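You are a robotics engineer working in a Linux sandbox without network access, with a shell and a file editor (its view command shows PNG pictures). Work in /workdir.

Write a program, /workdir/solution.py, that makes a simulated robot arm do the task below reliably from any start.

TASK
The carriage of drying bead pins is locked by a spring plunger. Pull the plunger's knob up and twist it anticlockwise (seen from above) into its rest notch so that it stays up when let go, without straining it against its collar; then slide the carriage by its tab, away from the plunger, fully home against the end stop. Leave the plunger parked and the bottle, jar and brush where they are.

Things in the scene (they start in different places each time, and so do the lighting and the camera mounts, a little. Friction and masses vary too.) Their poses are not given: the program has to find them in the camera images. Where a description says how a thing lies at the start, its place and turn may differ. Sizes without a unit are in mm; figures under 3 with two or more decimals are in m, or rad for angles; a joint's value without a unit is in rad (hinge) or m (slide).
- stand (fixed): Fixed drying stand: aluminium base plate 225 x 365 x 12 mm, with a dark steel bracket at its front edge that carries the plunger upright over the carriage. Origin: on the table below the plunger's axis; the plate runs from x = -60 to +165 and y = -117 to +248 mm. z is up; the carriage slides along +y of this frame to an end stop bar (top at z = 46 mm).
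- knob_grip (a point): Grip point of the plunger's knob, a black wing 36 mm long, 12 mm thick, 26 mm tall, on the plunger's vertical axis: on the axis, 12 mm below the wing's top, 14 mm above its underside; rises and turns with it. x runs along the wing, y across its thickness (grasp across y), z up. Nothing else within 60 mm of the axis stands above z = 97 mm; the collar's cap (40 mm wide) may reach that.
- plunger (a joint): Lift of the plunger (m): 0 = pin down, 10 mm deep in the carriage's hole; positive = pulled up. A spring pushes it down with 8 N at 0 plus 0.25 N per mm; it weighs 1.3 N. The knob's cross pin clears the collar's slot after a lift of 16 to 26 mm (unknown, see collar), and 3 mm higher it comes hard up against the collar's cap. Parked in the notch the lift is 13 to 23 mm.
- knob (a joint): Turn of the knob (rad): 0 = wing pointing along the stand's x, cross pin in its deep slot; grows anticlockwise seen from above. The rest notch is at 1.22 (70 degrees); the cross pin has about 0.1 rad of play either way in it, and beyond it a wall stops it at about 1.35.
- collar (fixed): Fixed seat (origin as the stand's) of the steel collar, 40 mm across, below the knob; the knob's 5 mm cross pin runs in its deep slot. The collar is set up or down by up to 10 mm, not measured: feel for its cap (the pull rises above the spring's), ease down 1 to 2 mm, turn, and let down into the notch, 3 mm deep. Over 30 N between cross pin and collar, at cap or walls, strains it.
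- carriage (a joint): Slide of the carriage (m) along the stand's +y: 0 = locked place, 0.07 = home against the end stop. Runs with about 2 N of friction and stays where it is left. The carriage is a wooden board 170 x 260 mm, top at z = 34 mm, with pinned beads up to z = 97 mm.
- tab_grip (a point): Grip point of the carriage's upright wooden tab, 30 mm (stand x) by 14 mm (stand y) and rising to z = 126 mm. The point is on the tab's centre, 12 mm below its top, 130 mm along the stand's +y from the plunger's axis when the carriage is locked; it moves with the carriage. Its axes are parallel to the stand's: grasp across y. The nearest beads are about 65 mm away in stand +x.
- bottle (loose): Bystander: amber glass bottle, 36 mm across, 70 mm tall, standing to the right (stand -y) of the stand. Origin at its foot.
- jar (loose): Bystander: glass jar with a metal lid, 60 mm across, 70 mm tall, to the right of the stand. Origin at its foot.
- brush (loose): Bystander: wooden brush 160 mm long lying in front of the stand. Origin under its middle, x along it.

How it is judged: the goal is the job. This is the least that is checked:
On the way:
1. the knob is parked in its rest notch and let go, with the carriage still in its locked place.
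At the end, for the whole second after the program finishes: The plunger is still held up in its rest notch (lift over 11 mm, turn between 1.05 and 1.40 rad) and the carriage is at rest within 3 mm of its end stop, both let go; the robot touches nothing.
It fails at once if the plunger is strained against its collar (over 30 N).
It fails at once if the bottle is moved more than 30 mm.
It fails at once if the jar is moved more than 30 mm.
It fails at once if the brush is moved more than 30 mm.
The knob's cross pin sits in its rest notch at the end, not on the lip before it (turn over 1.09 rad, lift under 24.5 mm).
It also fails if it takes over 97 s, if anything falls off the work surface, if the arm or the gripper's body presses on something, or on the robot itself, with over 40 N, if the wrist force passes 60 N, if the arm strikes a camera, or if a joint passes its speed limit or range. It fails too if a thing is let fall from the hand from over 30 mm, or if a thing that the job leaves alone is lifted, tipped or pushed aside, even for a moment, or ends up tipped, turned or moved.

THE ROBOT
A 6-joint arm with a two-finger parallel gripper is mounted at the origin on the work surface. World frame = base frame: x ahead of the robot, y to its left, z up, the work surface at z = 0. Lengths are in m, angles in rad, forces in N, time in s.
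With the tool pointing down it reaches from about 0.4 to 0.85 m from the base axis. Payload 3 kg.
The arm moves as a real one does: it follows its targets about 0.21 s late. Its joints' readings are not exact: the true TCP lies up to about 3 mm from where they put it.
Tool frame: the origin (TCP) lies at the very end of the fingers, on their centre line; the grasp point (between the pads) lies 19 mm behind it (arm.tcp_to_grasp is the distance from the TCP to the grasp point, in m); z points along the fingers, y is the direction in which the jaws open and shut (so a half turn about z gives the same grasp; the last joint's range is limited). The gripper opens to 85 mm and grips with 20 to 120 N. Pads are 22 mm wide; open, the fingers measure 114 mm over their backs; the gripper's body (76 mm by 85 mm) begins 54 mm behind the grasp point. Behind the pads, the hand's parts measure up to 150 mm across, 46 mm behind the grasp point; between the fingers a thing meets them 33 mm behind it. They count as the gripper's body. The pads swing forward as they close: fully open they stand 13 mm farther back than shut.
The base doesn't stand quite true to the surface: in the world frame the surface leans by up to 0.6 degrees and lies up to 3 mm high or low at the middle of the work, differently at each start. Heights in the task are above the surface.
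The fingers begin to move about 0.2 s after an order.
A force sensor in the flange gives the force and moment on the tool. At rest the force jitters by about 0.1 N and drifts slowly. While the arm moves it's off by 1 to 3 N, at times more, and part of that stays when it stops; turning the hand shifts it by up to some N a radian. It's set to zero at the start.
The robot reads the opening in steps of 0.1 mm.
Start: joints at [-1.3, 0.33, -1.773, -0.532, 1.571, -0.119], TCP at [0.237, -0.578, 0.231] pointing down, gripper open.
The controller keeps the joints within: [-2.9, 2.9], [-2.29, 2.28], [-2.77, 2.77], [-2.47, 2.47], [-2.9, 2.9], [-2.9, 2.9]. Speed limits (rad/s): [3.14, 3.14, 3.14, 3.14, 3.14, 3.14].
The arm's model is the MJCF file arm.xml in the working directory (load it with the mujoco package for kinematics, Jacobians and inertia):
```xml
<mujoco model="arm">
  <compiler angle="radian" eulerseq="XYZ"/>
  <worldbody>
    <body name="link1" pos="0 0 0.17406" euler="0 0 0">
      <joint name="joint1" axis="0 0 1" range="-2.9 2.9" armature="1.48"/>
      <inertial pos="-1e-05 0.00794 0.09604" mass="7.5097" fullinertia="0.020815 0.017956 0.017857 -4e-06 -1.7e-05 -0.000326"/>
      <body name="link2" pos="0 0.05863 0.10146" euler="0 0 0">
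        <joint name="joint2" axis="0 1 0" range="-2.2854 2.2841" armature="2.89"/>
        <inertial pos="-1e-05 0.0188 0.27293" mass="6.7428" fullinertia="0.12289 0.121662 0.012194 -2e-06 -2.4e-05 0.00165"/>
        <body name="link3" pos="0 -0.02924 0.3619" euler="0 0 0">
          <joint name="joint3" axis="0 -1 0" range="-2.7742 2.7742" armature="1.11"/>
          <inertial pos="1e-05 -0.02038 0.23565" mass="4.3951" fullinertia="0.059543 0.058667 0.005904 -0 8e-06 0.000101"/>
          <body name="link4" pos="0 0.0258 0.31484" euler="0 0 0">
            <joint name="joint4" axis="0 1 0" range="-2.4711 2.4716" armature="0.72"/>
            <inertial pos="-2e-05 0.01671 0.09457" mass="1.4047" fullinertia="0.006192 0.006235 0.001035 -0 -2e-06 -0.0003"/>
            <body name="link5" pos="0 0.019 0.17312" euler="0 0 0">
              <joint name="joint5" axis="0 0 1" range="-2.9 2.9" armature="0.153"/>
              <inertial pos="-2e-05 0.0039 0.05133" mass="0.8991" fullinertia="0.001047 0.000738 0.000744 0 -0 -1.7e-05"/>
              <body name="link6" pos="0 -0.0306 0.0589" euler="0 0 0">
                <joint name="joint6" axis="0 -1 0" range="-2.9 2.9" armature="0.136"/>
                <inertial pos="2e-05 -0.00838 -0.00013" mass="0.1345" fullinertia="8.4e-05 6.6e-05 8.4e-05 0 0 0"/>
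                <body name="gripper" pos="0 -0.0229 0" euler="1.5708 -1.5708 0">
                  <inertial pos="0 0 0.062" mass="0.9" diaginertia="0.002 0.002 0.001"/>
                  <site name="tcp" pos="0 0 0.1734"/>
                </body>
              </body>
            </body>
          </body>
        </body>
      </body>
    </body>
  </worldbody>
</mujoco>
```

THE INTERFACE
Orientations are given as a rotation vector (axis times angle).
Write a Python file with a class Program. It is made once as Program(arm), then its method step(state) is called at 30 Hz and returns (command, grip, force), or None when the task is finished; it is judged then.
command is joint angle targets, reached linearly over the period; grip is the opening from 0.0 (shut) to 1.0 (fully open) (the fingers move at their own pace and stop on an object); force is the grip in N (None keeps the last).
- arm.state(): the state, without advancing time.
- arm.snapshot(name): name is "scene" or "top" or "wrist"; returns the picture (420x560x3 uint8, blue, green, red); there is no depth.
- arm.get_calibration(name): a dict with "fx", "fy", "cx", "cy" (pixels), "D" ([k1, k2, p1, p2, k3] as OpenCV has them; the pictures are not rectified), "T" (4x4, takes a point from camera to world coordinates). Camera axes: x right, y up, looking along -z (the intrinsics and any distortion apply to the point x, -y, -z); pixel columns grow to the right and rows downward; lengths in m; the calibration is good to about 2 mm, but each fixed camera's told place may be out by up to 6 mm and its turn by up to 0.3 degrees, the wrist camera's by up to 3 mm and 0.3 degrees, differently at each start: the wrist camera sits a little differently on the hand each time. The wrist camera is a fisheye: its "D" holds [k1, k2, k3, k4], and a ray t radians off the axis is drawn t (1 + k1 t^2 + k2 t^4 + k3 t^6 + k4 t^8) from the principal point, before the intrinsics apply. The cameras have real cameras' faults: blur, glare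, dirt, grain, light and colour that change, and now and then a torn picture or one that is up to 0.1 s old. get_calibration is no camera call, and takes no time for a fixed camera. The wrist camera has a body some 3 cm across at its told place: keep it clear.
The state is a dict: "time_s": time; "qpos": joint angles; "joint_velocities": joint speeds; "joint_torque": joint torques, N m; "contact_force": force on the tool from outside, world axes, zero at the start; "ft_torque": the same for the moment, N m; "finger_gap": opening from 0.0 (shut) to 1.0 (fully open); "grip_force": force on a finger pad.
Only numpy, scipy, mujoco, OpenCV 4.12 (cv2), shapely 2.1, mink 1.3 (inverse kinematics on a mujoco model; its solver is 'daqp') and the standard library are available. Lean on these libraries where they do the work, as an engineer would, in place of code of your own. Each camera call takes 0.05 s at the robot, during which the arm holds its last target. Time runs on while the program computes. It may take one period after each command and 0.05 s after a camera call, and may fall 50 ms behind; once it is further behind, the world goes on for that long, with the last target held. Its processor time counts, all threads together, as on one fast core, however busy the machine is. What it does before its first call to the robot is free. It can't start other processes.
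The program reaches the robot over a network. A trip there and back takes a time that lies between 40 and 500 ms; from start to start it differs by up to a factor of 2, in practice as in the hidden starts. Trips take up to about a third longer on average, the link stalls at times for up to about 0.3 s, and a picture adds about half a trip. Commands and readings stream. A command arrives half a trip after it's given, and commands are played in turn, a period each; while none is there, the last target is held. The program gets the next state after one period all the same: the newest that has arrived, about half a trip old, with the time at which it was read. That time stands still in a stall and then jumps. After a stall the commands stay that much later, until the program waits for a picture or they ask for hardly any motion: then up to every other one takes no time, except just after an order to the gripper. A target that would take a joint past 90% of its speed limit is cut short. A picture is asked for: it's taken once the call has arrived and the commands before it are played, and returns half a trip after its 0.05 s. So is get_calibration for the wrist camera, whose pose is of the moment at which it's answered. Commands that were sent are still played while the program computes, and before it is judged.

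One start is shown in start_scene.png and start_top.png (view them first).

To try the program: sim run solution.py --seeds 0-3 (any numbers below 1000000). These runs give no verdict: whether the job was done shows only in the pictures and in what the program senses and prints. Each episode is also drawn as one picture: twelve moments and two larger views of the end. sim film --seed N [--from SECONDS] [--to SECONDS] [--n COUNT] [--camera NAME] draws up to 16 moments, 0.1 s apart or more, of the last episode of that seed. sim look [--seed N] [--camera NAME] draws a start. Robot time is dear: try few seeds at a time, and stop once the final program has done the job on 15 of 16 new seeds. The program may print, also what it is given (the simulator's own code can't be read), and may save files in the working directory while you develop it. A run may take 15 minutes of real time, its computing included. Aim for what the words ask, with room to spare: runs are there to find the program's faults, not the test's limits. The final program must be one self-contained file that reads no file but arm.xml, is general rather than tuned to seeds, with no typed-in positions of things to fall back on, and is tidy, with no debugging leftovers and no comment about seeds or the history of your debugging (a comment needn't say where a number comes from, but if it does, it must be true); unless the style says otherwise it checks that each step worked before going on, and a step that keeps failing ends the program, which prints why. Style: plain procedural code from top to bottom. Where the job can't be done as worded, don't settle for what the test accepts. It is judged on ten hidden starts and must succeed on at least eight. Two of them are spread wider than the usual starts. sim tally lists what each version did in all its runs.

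```bash
cd /workdir; ls -la; sim --help; nproc
```

View /workdir/start_scene.png

View /workdir/start_top.png

```text
total 544
drwxr-xr-x  3 agent agent   4096 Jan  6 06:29 .
drwxr-xr-x 23 root  root    4096 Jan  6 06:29 ..
-rw-r--r--  1 agent agent   2090 Jan  1  1970 arm.xml
drwxr-xr-x  2 agent agent   4096 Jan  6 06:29 pics
-rw-r--r--  1 agent agent 271590 Jan  1  1970 start_scene.png
-rw-r--r--  1 agent agent 262826 Jan  1  1970 start_top.png
usage: sim [-h] {run,look,film,tally} ...

positional arguments:
  {run,look,film,tally}

options:
  -h, --help            show this help message and exit
4
```

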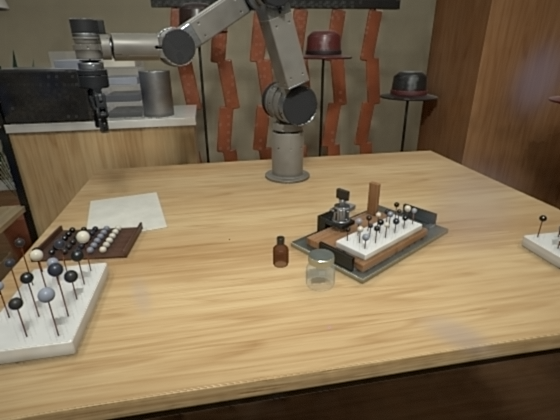

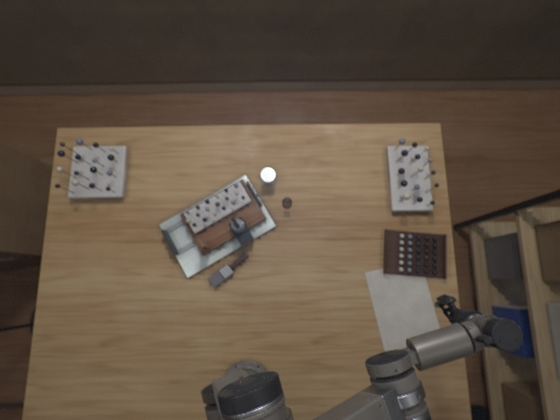

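```bash
cd /workdir; sim run --help; sim look --help; sim film --help; sim tally; ls pics; python -c "import cv2,sys;print(sys.version)"; for s in 1 2 3 4 5 6; do sim look --seed $s; done
```

```text
usage: sim run [-h] [--seeds SEEDS] [--film] program

positional arguments:
  program

options:
  -h, --help     show this help message and exit
  --seeds SEEDS
  --film
usage: sim look [-h] [--seed SEED] [--camera CAMERA]

options:
  -h, --help       show this help message and exit
  --seed SEED
  --camera CAMERA
usage: sim film [-h] [--seed SEED] [--from START] [--to STOP] [--n N]
                [--camera CAMERA]

options:
  -h, --help       show this help message and exit
  --seed SEED
  --from START
  --to STOP
  --n N
  --camera CAMERA
no runs yet
3.13.15 (main, Aug  5 2026, 12:25:43) [GCC 15.3.0]
picture: /workdir/pics/look_1.png
picture: /workdir/pics/look_2.png
picture: /workdir/pics/look_3.png
picture: /workdir/pics/look_4.png
picture: /workdir/pics/look_5.png
picture: /workdir/pics/look_6.png
```

View /workdir/pics/look_1.png

```bash
cd /workdir; python -c "
import cv2
print(cv2.imread('pics/look_1.png').shape)"
```

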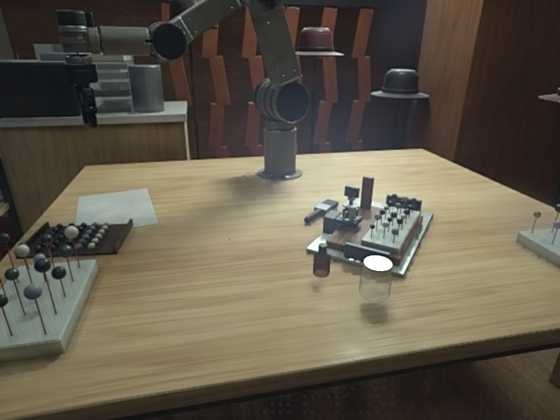

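```text
(420, 560, 3)
```

```bash
cd /workdir; mkdir -p dev; for s in $(seq 0 15); do sim look --seed $s --camera top; done | tail -2; ls pics; sim look --seed 1 --camera wrist
```

```text
picture: /workdir/pics/look_21.png
picture: /workdir/pics/look_22.png
look_1.png
look_10.png
look_11.png
look_12.png
look_13.png
look_14.png
look_15.png
look_16.png
look_17.png
look_18.png
look_19.png
look_2.png
look_20.png
look_21.png
look_22.png
look_3.png
look_4.png
look_5.png
look_6.png
look_7.png
look_8.png
look_9.png
picture: /workdir/pics/look_23.png
```

```bash
cd /workdir; python -c "
import cv2,numpy as np
ims=[cv2.imread(f'pics/look_{i}.png')[100:340,110:390] for i in range(7,23)]
ims=[cv2.resize(i,None,fx=1.5,fy=1.5,interpolation=cv2.INTER_CUBIC) for i in ims]
cv2.imwrite('dev/m.png',np.vstack([np.hstack(ims[i*4:i*4+4]) for i in range(4)]))"
```

View /workdir/dev/m.png

View /workdir/pics/look_23.png

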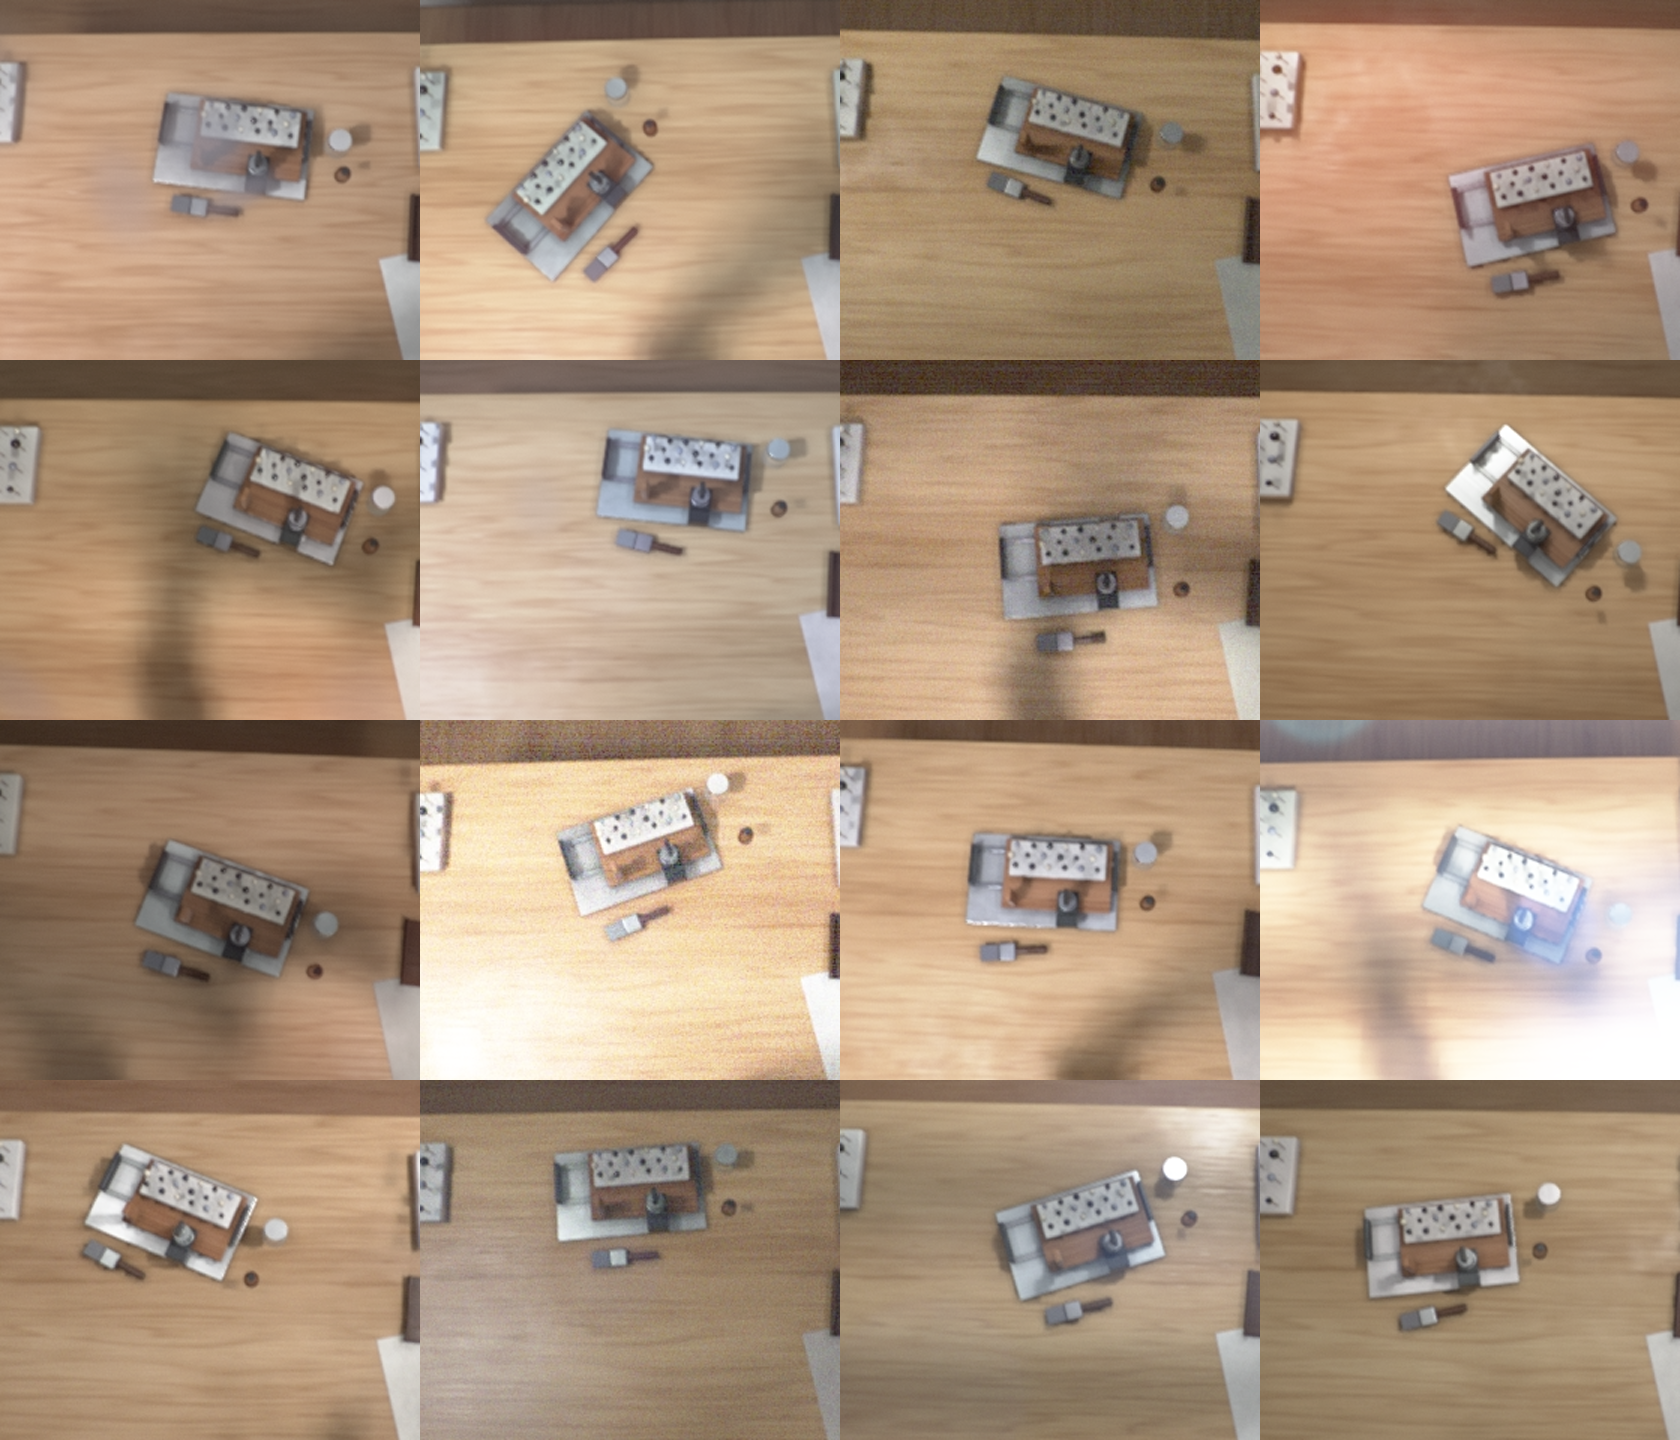

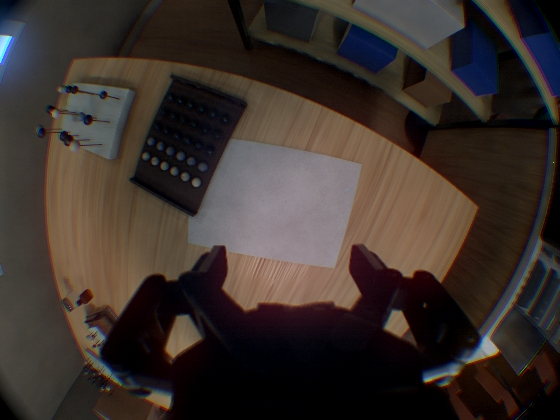

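```bash
cd /workdir; cat > dev/grab.py <<'E'
import numpy as np, pickle, time, os
class Program:
    def __init__(s, arm):
        d={}
        for n in ('top','scene','wrist'):
            d[n]=(arm.snapshot(n), arm.get_calibration(n))
        d['state']=arm.state()
        k=int(time.time()*1000)
        pickle.dump(d,open(f'dev/g_{k}.pkl','wb'))
        np.set_printoptions(precision=4,suppress=True)
        print(k,os.getcwd(),{n:d[n][1] for n in ('top','scene','wrist')}, d['state'], arm.tcp_to_grasp, dir(arm))
    def step(s,st): return None
E
sim run dev/grab.py --seeds 0-1; ls dev
```

```text
seed 0: ran (2.36 s)
  peaks (forces smoothed over 0.04 s; joint_speed as a share of its limit): {'wrist_N': 0.03, 'joint_speed': 0.0}
  printed:
    1799217103354 /workdir {'top': {'fx': 343.11375, 'fy': 342.67625, 'cx': 284.51375, 'cy': 216.36875, 'D': array([-0.0497,  0.0605,  0.0004,  0.0007, -0.0203]), 'T': array([[-0.0073,  0.9835, -0.1808,  0.3588],
           [-1.    , -0.0079, -0.0024, -0.1456],
           [-0.0038,  0.1808,  0.9835,  1.2244],
           [ 0.    ,  0.    ,  0.    ,  1.    ]])}, 'scene': {'fx': 384.58, 'fy': 384.58, 'cx': 279.5, 'cy': 209.5, 'D': array([-0.05,  0.06,  0.  ,  0.  ,  0.  ]), 'T': array([[ 0.1744, -0.4198,  0.8907,  1.361 ],
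           [ 0.9846,  0.0639, -0.1626, -0.2756],
           [ 0.0114,  0.9054,  0.4244,  0.4806],
           [ 0.    ,  0.    ,  0.    ,  1.    ]])}, 'wrist': {'fx': 216.4995, 'fy': 216.559, 'cx': 278.4185, 'cy': 210.858, 'D': array([-0.0237,  0.0026, -0.002 ,  0.0001]), 'T': array([[-0.9252,  0.3657,  0.1013,  0.2736],
           [-0.3795, -0.8916, -0.2469, -0.6369],
           [ 0.    , -0.2669,  0.9637,  0.3719],
           [ 0.    ,  0.    ,  0.    ,  1.    ]])}} {'time_s': 0.975, 'qpos': array([-1.3   ,  0.3304, -1.7733, -0.5317,  1.5708, -0.119 ]), 'joint_velocities': array([-0.0004,  0.0023,  0.0012, -0.0013, -0.0019,  0.0001]), 'joint_torque': array([ -0.0783, -55.0861,  23.07  ,  -5.6473,  -0.013 ,  -0.003 ]), 'contact_force': array([ 0.09  ,  0.0474, -0.0835]), 'ft_torque': array([-0.0007, -0.0107,  0.0139]), 'grip_force': 0.0, 'finger_gap': 0.9998360655737705} 0.0187 ['Unreachable', '__class__', '__delattr__', '__dict__', '__dir__', '__doc__', '__eq__', '__format__', '__ge__', '__getattribute__', '__getstate__', '__gt__', '__hash__', '__init__', '__init_subclass__', '__le__', '__lt__', '__module__', '__ne__', '__new__', '__reduce__', '__reduce_ex__', '__repr__', '__setattr__', '__sizeof__', '__str__', '__subclasshook__', '__weakref__', 'get_calibration', 'snapshot', 'state', 'tcp_to_grasp']
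seed 1: ran (2.12 s)
  peaks (forces smoothed over 0.04 s; joint_speed as a share of its limit): {'wrist_N': 0.02, 'joint_speed': 0.0}
  printed:
    1799217103002 /workdir {'top': {'fx': 343.11375, 'fy': 342.67625, 'cx': 284.51375, 'cy': 216.36875, 'D': array([-0.0497,  0.0605,  0.0004,  0.0007, -0.0203]), 'T': array([[-0.0202,  0.9834, -0.1801,  0.3505],
           [-0.9998, -0.0203,  0.001 , -0.1279],
           [-0.0027,  0.1801,  0.9836,  1.2451],
           [ 0.    ,  0.    ,  0.    ,  1.    ]])}, 'scene': {'fx': 384.58, 'fy': 384.58, 'cx': 279.5, 'cy': 209.5, 'D': array([-0.05,  0.06,  0.  ,  0.  ,  0.  ]), 'T': array([[ 0.2077, -0.378 ,  0.9022,  1.3677],
           [ 0.9782,  0.0755, -0.1936, -0.2964],
           [ 0.005 ,  0.9227,  0.3854,  0.4354],
           [ 0.    ,  0.    ,  0.    ,  1.    ]])}, 'wrist': {'fx': 216.4995, 'fy': 216.559, 'cx': 278.4185, 'cy': 210.858, 'D': array([-0.0237,  0.0026, -0.002 ,  0.0001]), 'T': array([[-0.9253,  0.3655,  0.1013,  0.2734],
           [-0.3793, -0.8917, -0.247 , -0.637 ],
           [ 0.    , -0.2669,  0.9637,  0.3719],
           [ 0.    ,  0.    ,  0.    ,  1.    ]])}} {'time_s': 0.7583, 'qpos': array([-1.3002,  0.3304, -1.7733, -0.5317,  1.5708, -0.119 ]), 'joint_velocities': array([-0.0012, -0.0007,  0.0018, -0.0021,  0.0012, -0.0008]), 'joint_torque': array([  0.2954, -55.2198,  23.0408,  -5.6326,   0.0178,   0.0148]), 'contact_force': array([-0.2204,  0.1308, -0.0214]), 'ft_torque': array([0.0065, 0.0088, 0.0016]), 'grip_force': 0.0, 'finger_gap': 0.9998360655737705} 0.0187 ['Unreachable', '__class__', '__delattr__', '__dict__', '__dir__', '__doc__', '__eq__', '__format__', '__ge__', '__getattribute__', '__getstate__', '__gt__', '__hash__', '__init__', '__init_subclass__', '__le__', '__lt__', '__module__', '__ne__', '__new__', '__reduce__', '__reduce_ex__', '__repr__', '__setattr__', '__sizeof__', '__str__', '__subclasshook__', '__weakref__', 'get_calibration', 'snapshot', 'state', 'tcp_to_grasp']
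2 run
g_1799217103002.pkl
g_1799217103354.pkl
grab.py
m.png
```

```bash
cd /workdir; cat > dev/o.py <<'E'
import cv2,numpy as np,pickle,glob
def project(cal,P):
    T=cal['T']; p=(P-T[:3,3])@T[:3,:3]*[1,-1,-1]
    x,y=p[...,0]/p[...,2],p[...,1]/p[...,2]
    k1,k2,p1,p2,k3=cal['D']; r=x*x+y*y; f=1+r*(k1+r*(k2+r*k3))
    return np.stack([cal['fx']*(x*f+2*p1*x*y+p2*(r+2*x*x))+cal['cx'],cal['fy']*(y*f+p1*(r+2*y*y)+2*p2*x*y)+cal['cy']],-1)
out=[]
for f in sorted(glob.glob('dev/g_*.pkl')):
    d=pickle.load(open(f,'rb')); im,cal=d['top']
    X,Y=np.meshgrid(np.arange(.3,.9,.001),np.arange(-.35,.35,.001))
    uv=project(cal,np.stack([X,Y[::-1],0*X+.012],-1)).astype('f4')
    out.append(cv2.remap(im,uv[...,0],uv[...,1],cv2.INTER_CUBIC))
cv2.imwrite('dev/m.png',np.hstack(out))
E
python dev/o.py
python -c "
import mujoco,numpy as np
m=mujoco.MjModel.from_xml_path('arm.xml');d=mujoco.MjData(m);d.qpos[:]=[-1.3, 0.33, -1.773, -0.532, 1.571, -0.119];mujoco.mj_forward(m,d);print(d.site_xpos,d.site_xmat.reshape(3,3))"
```

View /workdir/dev/m.png

```text
[[ 0.23752515 -0.5780678   0.23118513]] [[ 3.79996624e-01 -9.24987862e-01  1.45166310e-04]
 [-9.24987856e-01 -3.79996582e-01  2.52129127e-04]
 [-1.78053681e-04 -2.30085291e-04 -9.99999958e-01]]
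```

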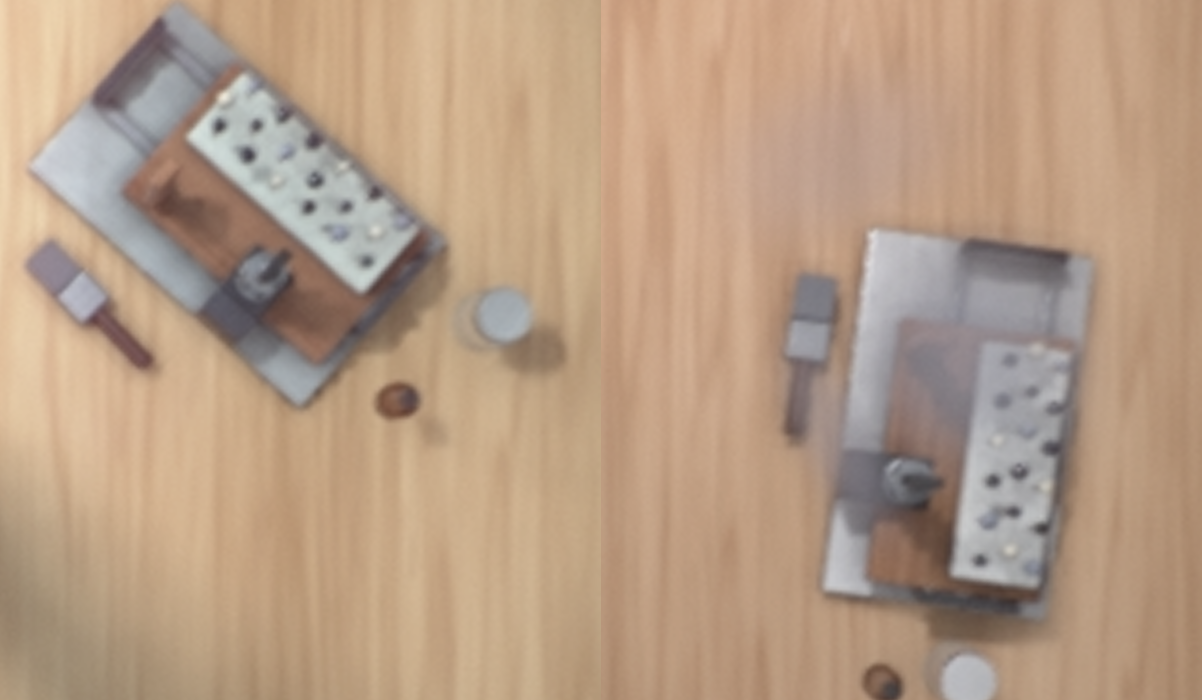

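```bash
cd /workdir; for s in $(seq 16 47); do sim look --seed $s --camera top; done | tail -1
cat > dev/coarse.py <<'E'
import cv2,numpy as np
def project(cal,P):
    T=cal['T']; p=(P-T[:3,3])@T[:3,:3]*[1,-1,-1]
    K=np.array([[cal['fx'],0,cal['cx']],[0,cal['fy'],cal['cy']],[0,0,1]])
    z=np.zeros(3); q=p.reshape(-1,1,3)
    if len(cal['D'])==4: uv=cv2.fisheye.projectPoints(q,z,z,K,np.asarray(cal['D']))[0]
    else: uv=cv2.projectPoints(q,z,z,K,np.asarray(cal['D']))[0]
    return uv.reshape(P.shape[:-1]+(2,))
CELL=.004
def rotz(a): c,s=np.cos(a),np.sin(a); return np.array([[c,-s,0],[s,c,0],[0,0,1]])
def coarse(im,cal):
    xs=np.arange(.15,1.05,CELL); ys=np.arange(-.6,.6,CELL)
    X,Y=np.meshgrid(xs,ys)
    uv=project(cal,np.stack([X,Y,0*X+.025],-1)).astype('f4')
    o=cv2.remap(cv2.GaussianBlur(im,(0,0),.7),uv[...,0],uv[...,1],cv2.INTER_LINEAR,borderMode=cv2.BORDER_REPLICATE)
    L=np.log(o.astype('f4')+10)
    warm=L[...,2]-L[...,0]; light=L[...,1].copy()
    half=.30; g=np.arange(-half,half+1e-6,CELL); U,V=np.meshgrid(g,g)
    hp=lambda a: a-cv2.GaussianBlur(a,(0,0),10)
    feats=[hp(warm),hp(light)]
    # rect, warm, light
    R=[((-.06,.165,-.117,.248),-1,-.15),((-.02,.15,-.105,.155),.4,-.8),((.06,.15,-.09,.14),-1,.2),((-.06,.02,-.025,.025),-1,-1.2)]
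    best=[]
    half=.23; g=np.arange(-57,58)*CELL; U,V=np.meshgrid(g,g); c=np.array([.0525,.0655,0])
    for yaw in np.radians(np.arange(-180,180,3.)):
        x=np.cos(yaw)*U+np.sin(yaw)*V+c[0]; y=-np.sin(yaw)*U+np.cos(yaw)*V+c[1]
        t=np.zeros((2,)+U.shape,'f4')
        for (x0,x1,y0,y1),w,l in R:
            m=(x>x0)&(x<x1)&(y>y0)&(y<y1); t[0][m]=w; t[1][m]=l
        s=sum(cv2.matchTemplate(f,hp(a),cv2.TM_CCOEFF_NORMED) for f,a in zip(feats,t))/2
        _,v,_,(i,j)=cv2.minMaxLoc(s)
        p=np.array([xs[i+57],ys[j+57],0])-rotz(yaw)@c
        best.append((v,p[0],p[1],yaw))
    best=np.array(best); b=best[best[:,0].argmax()]
    other=best[np.abs(np.angle(np.exp(1j*(best[:,3]-b[3]))))>.5,0].max()
    return b,other
if __name__=='__main__':
    import pickle,glob,time
    cal=pickle.load(open(sorted(glob.glob('dev/g_*.pkl'))[1],'rb'))['top'][1]
    out=[]
    for k in list(range(7,23))+list(range(24,56)):
        im=cv2.imread(f'pics/look_{k}.png'); t=time.process_time(); b,o=coarse(im,cal); print(k,b.round(3),round(o,2),round(time.process_time()-t,2))
        P=np.array([[-.06,-.117,.012],[.165,-.117,.012],[.165,.248,.012],[-.06,.248,.012],[-.06,-.117,.012],[0,0,.012]])@rotz(b[3]).T+[b[1],b[2],0]
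        cv2.polylines(im,[project(cal,P).round().astype('i4')],False,(0,255,0)); out.append(im[110:330,120:370])
    cv2.imwrite('dev/m.png',np.vstack([np.hstack(out[i*8:i*8+8]) for i in range(6)]))
E
python dev/coarse.py
```

View /workdir/dev/m.png

```text
picture: /workdir/pics/look_55.png
7 [ 0.578  0.595 -0.136 -0.105] 0.24 0.47
8 [0.659 0.556 0.046 0.89 ] 0.25 0.47
9 [ 0.634  0.61  -0.09  -0.262] 0.24 0.46
10 [ 0.657  0.472 -0.235  0.209] 0.23 0.49
11 [ 0.646  0.606 -0.222 -0.367] 0.27 0.48
12 [ 0.674  0.663 -0.184 -0.105] 0.23 0.48
13 [ 0.681  0.465 -0.151  0.105] 0.28 0.47
14 [ 0.595  0.579 -0.174 -0.733] 0.22 0.47
15 [ 0.649  0.482 -0.086 -0.367] 0.23 0.46
16 [ 0.597  0.668 -0.112  0.367] 0.2 0.48
17 [ 0.662  0.558 -0.059 -0.052] 0.22 0.46
18 [ 0.464  0.515 -0.138 -0.419] 0.21 0.46
19 [ 0.613  0.623  0.046 -0.419] 0.26 0.45
20 [ 0.6    0.697 -0.083  0.105] 0.26 0.45
21 [ 0.565  0.6   -0.163  0.314] 0.21 0.45
22 [ 0.618  0.561 -0.011  0.105] 0.26 0.45
24 [ 0.621  0.543 -0.166 -0.419] 0.23 0.45
25 [ 0.678  0.596 -0.219  0.209] 0.25 0.45
26 [ 0.65   0.619 -0.24  -0.105] 0.24 0.46
27 [ 0.64   0.59  -0.075 -0.052] 0.25 0.45
28 [ 0.623  0.542 -0.205  0.   ] 0.24 0.46
29 [ 0.568  0.537 -0.198 -0.628] 0.24 0.45
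30 [ 0.597  0.512 -0.109  0.262] 0.24 0.45
31 [ 0.606  0.592 -0.051  0.209] 0.25 0.46
32 [ 0.651  0.563 -0.186 -0.419] 0.26 0.47
33 [ 0.579  0.57  -0.189  0.   ] 0.22 0.45
34 [ 0.67   0.614 -0.08   0.681] 0.21 0.45
35 [ 0.635  0.462 -0.211 -0.052] 0.22 0.46
36 [ 0.606  0.49  -0.05  -0.576] 0.26 0.46
37 [ 0.619  0.498 -0.213  0.   ] 0.23 0.45
38 [ 0.62   0.432 -0.178 -0.314] 0.24 0.47
39 [ 0.633  0.592 -0.161  0.157] 0.25 0.5
40 [ 0.624  0.644 -0.182 -0.524] 0.25 0.48
41 [ 0.657  0.664 -0.201  0.157] 0.26 0.46
42 [ 0.606  0.534 -0.043 -0.052] 0.25 0.46
43 [ 0.634  0.501 -0.186  0.471] 0.23 0.46
44 [ 0.628  0.461 -0.145 -0.209] 0.22 0.47
45 [ 0.617  0.534 -0.012  0.576] 0.28 0.46
46 [ 0.593  0.58  -0.254 -0.314] 0.22 0.46
47 [ 0.528  0.485 -0.14   0.052] 0.26 0.46
48 [ 0.676  0.556 -0.106 -0.314] 0.24 0.46
49 [ 0.436  0.669 -0.169  0.419] 0.26 0.45
50 [ 0.563  0.705 -0.038  0.471] 0.24 0.46
51 [ 0.646  0.603 -0.091  0.785] 0.25 0.45
52 [ 0.569  0.452 -0.06   0.367] 0.22 0.46
53 [ 0.641  0.596 -0.249  0.157] 0.25 0.45
54 [ 0.671  0.596 -0.195  0.209] 0.23 0.46
55 [ 0.584  0.588 -0.196 -0.157] 0.23 0.49
```

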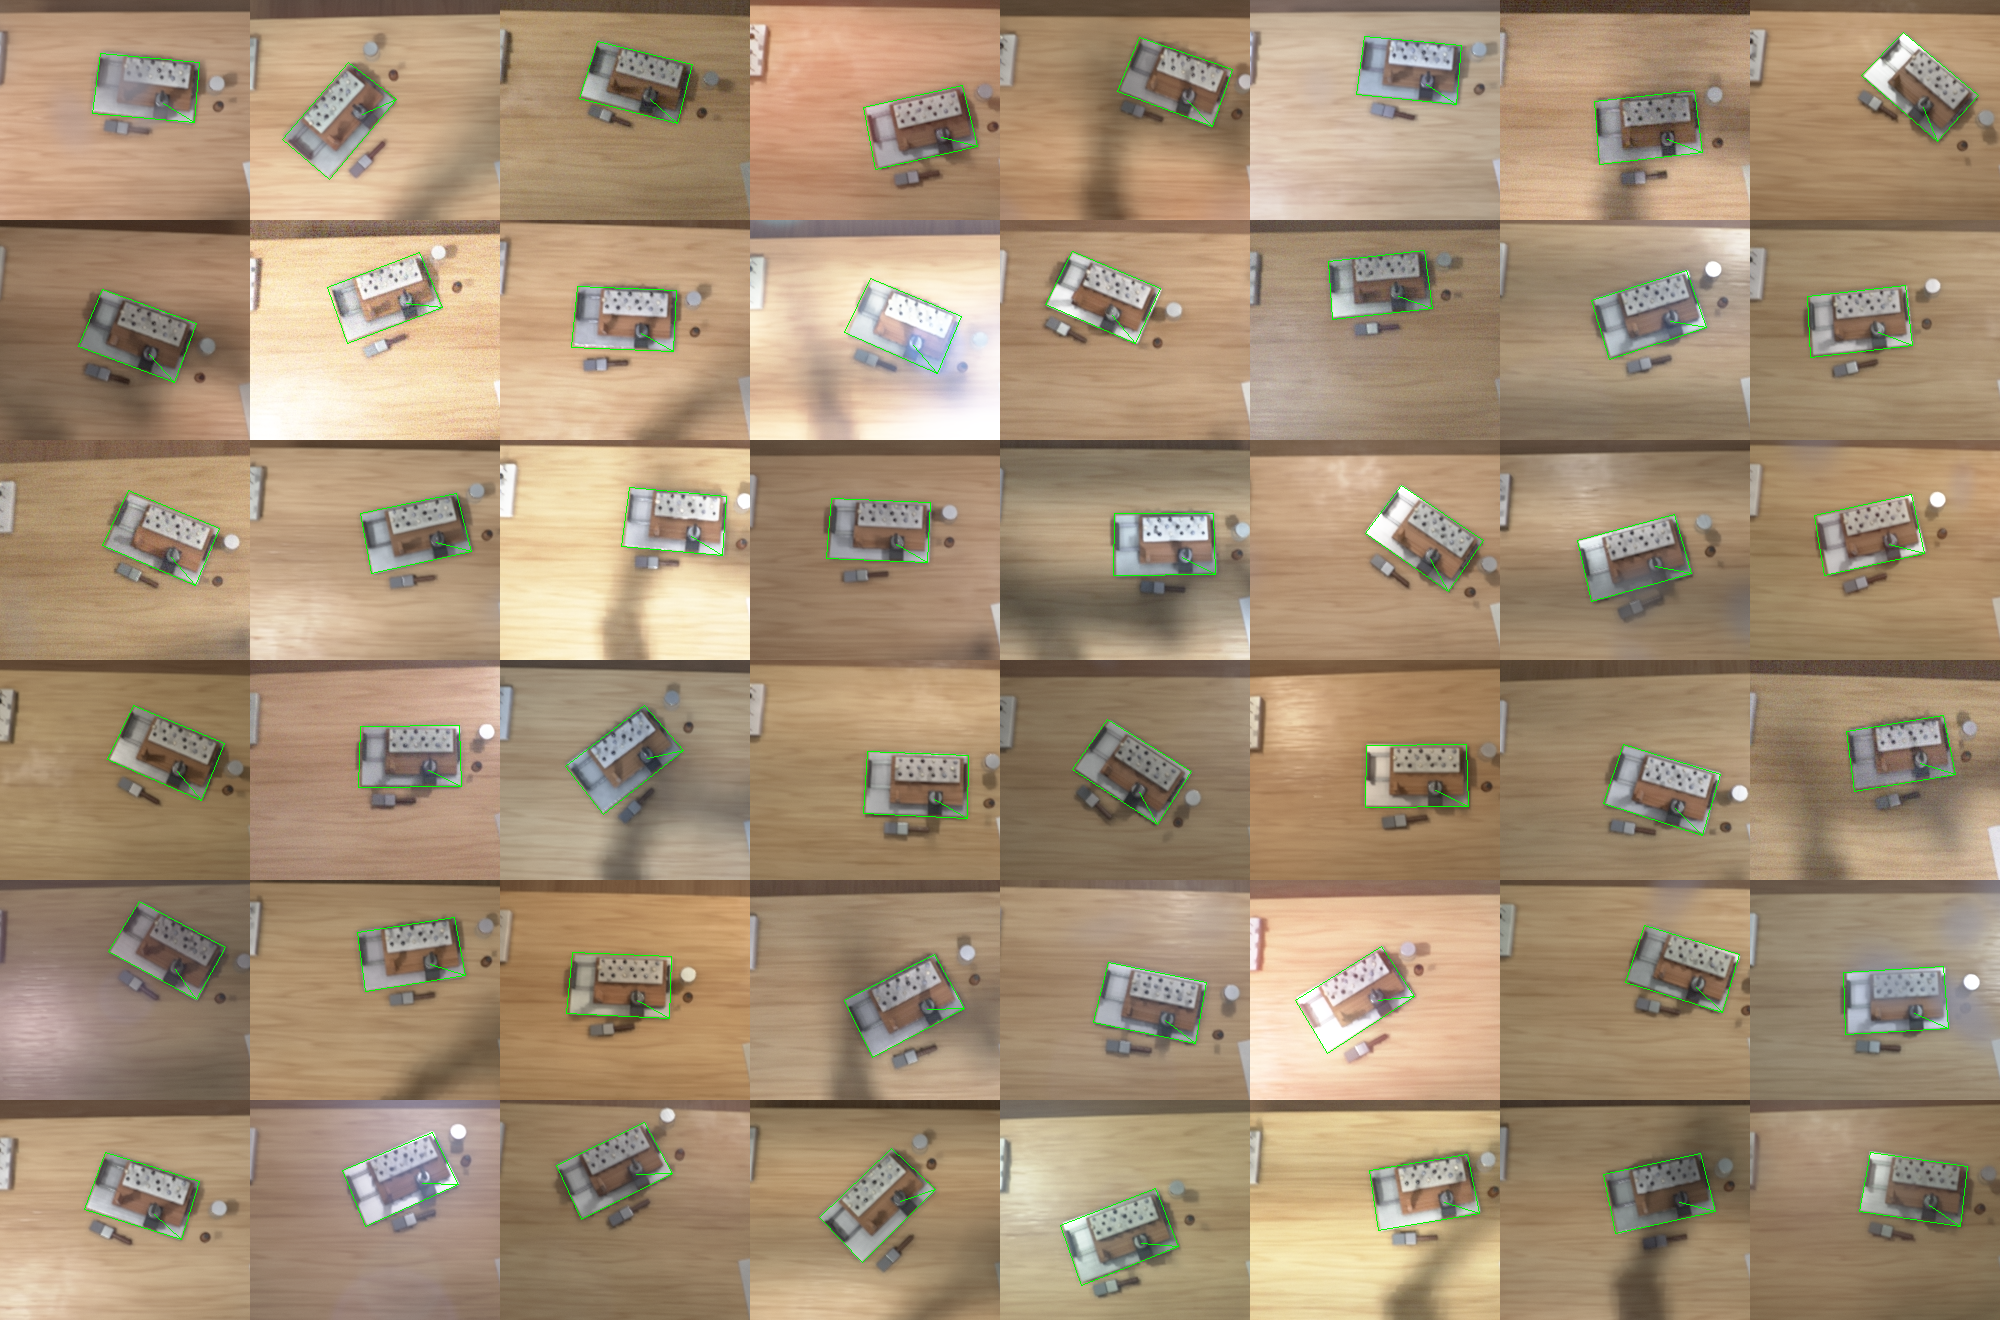

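```bash
cd /workdir; python - <<'E'
src=open('dev/coarse.py').read().split("if __name__")[0]
src+='''
import mujoco, mink, pickle, time
from scipy.spatial.transform import Rotation as Ro
M=mujoco.MjModel.from_xml_path('arm.xml'); C=mink.Configuration(M)
TASK=mink.FrameTask('tcp','site',1.,1.,lm_damping=1e-6)
def fk(q):
    C.update(q); return C.get_transform_frame_to_world('tcp','site').as_matrix()
def ik(p,h,q):
    T=np.eye(4); T[:3,:3]=rotz(h)@np.diag([1,-1,-1]); T[:3,3]=p
    TASK.set_target(mink.SE3.from_matrix(T)); C.update(q)
    for i in range(20):
        C.integrate_inplace(mink.solve_ik(C,[TASK],1.,'daqp',1e-9),1.)
        if np.abs(TASK.compute_error(C)).max()<1e-6: break
    return C.q.copy()
def job(arm):
    st=arm.state(); q=st['qpos'].copy(); D={}
    D['top']=(arm.snapshot('top'),arm.get_calibration('top'))
    D['scene']=(arm.snapshot('scene'),arm.get_calibration('scene'))
    b,o=coarse(*D['top']); D['coarse']=b; print(b,o)
    T=fk(q); cur=np.r_[T[:3,3],np.arctan2(T[1,0],T[0,0])]
    D['views']=[]
    for x,y,z,h in [(0,-.04,.23,0),(0,.06,.2,0),(0,0,.18,-1.3),(0,0,.18,1.3),(0,0,.17,0),(.05,0,.17,0),(-.05,0,.17,0),(0,.13,.17,0)]:
        g=np.r_[rotz(b[3])@[x,y,z]+[b[1],b[2],0],b[3]+h]
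        n=int(30*max(1,np.linalg.norm((g-cur)[:3])/.25,abs((g-cur)[3])/1.2))
        for s in np.linspace(0,1,n):
            w=cur+(g-cur)*(3*s*s-2*s**3); q=ik(w[:3],w[3],q); st=yield q,1.,40
        cur=g
        for i in range(12): st=yield q,1.,40
        im=arm.snapshot('wrist'); cal=arm.get_calibration('wrist'); st=arm.state()
        print(round(st['time_s'],2),q.round(2),((fk(st['qpos'])[:3,3]-g[:3])*1e3).round(2),st['contact_force'].round(1))
        D['views'].append((im,cal,st,q))
    pickle.dump(D,open(f'dev/v_{b[1]:.3f}_{b[2]:.3f}.pkl','wb'))
class Program:
    def __init__(s,arm): s.g=job(arm); s.first=True
    def step(s,st):
        try:
            r=s.g.send(None if s.first else st); s.first=False; return r
        except StopIteration: return None
'''
open('dev/views.py','w').write(src)
E
sim run dev/views.py --seeds 0-2; ls dev
```

```text
seed 0: ran (19.87 s, 0.5 s of it while the program computed)
  peaks (forces smoothed over 0.04 s; joint_speed as a share of its limit): {'wrist_N': 1.22, 'joint_speed': 0.57}
  printed:
    [ 0.57811213  0.59494099 -0.13565344 -0.10471976] 0.2398710697889328
    4.03 [-0.41  0.31 -1.81 -0.55  1.57 -0.3 ] [-0.05 -0.04  0.02] [-8.9 -3.2 -0.2]
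    5.9 [-0.25  0.33 -1.89 -0.65  1.57 -0.14] [ 0.   -0.07  0.01] [-8.4 -3.5 -0. ]
    7.84 [-0.35  0.38 -1.9  -0.71  1.57  1.06] [0.08 0.37 0.01] [ 2.2  0.1 -0.1]
    10.89 [-0.35  0.38 -1.9  -0.71  1.57 -1.54] [ 0.01 -0.01  0.02] [ -8.6 -13.    0.4]
    12.85 [-0.35  0.4  -1.91 -0.74  1.57 -0.24] [-0.  0. -0.] [-8.3 -2.8  0.3]
    14.72 [-0.33  0.51 -1.73 -0.67  1.57 -0.22] [-0.01 -0.01  0.03] [-8.8 -3.2  0. ]
    16.61 [-0.37  0.29 -2.08 -0.8   1.57 -0.26] [ 0.02  0.02 -0.07] [-8.  -2.7 -0.3]
    18.48 [-0.13  0.4  -1.92 -0.74  1.57 -0.03] [-0.01 -0.08  0.01] [-8.6 -3.6 -0.2]
seed 1: ran (19.56 s, 0.55 s of it while the program computed)
  peaks (forces smoothed over 0.04 s; joint_speed as a share of its limit): {'wrist_N': 1.25, 'joint_speed': 0.57}
  printed:
    [0.65431178 0.54754663 0.06515684 0.83775804] 0.24058309197425842
    4.53 [-0.06  0.22 -1.93 -0.58  1.57 -0.9 ] [-0.04 -0.07  0.04] [-0.9  9.8 -0.2]
    6.3 [ 0.06  0.11 -2.18 -0.72  1.57 -0.78] [ 0.04 -0.02  0.  ] [-0.7  9.8 -0. ]
    8.13 [-0.02  0.25 -2.09 -0.77  1.57  0.45] [-0.54  0.61  0.03] [2.3 4.  0.3]
    11.07 [-0.02  0.25 -2.09 -0.77  1.57 -2.15] [-0.04  0.01 -0.02] [-7.6  9.1  0. ]
    12.89 [-0.02  0.27 -2.11 -0.81  1.57 -0.85] [ 0.66 -0.    0.65] [-0.3 10.   0.2]
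    14.67 [ 0.05  0.36 -1.98 -0.76  1.57 -0.79] [-0.01 -0.02 -0.  ] [-1.   9.7 -0.1]
    16.43 [-0.09  0.19 -2.22 -0.84  1.57 -0.93] [ 0.02  0.02 -0.03] [-0.6 10.1  0.2]
    18.19 [ 0.17  0.09 -2.34 -0.86  1.57 -0.67] [ 0.03 -0.1  -0.02] [-0.5  9.5  0.2]
seed 2: ran (18.85 s, 0.56 s of it while the program computed)
  peaks (forces smoothed over 0.04 s; joint_speed as a share of its limit): {'wrist_N': 1.18, 'joint_speed': 0.57}
  printed:
    [ 0.63768947  0.61433625 -0.08568014 -0.26179939] 0.2328743040561676
    3.99 [-0.32  0.31 -1.8  -0.54  1.57 -0.06] [-0.07 -0.08  0.05] [-0.2  1.4  0.2]
    5.75 [-0.16  0.39 -1.8  -0.62  1.57  0.1 ] [-0.3  -0.04 -0.31] [-0.2  1.2  0.1]
    7.55 [-0.26  0.4  -1.86 -0.69  1.57  1.3 ] [0.67 0.6  0.65] [-0.3 -0.6  0.3]
    10.46 [-0.26  0.4  -1.86 -0.69  1.57 -1.3 ] [ 0.06 -0.01  0.06] [-1.9  2.9 -0. ]
    12.28 [-0.26  0.42 -1.87 -0.73  1.57  0.  ] [-0.07  0.02 -0.08] [0.2 1.5 0.4]
    14.01 [-0.26  0.53 -1.69 -0.65  1.57  0.  ] [0.02 0.17 0.01] [-0.1  1.8 -0.3]
    15.76 [-0.26  0.31 -2.04 -0.79  1.57  0.  ] [-0.07 -0.81 -0.13] [0.3 1.9 0.3]
    17.5 [-0.05  0.49 -1.77 -0.68  1.57  0.21] [-0.02 -0.11  0.07] [-0.1  1.3 -0.3]
seed 0 drawn, picture: /workdir/pics/film_5_0.png
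seed 1 drawn, picture: /workdir/pics/film_5_1.png
seed 2 drawn, picture: /workdir/pics/film_5_2.png
3 run
coarse.py
g_1799217103002.pkl
g_1799217103354.pkl
grab.py
m.png
o.py
v_0.548_0.065.pkl
v_0.595_-0.136.pkl
v_0.614_-0.086.pkl
views.py
```

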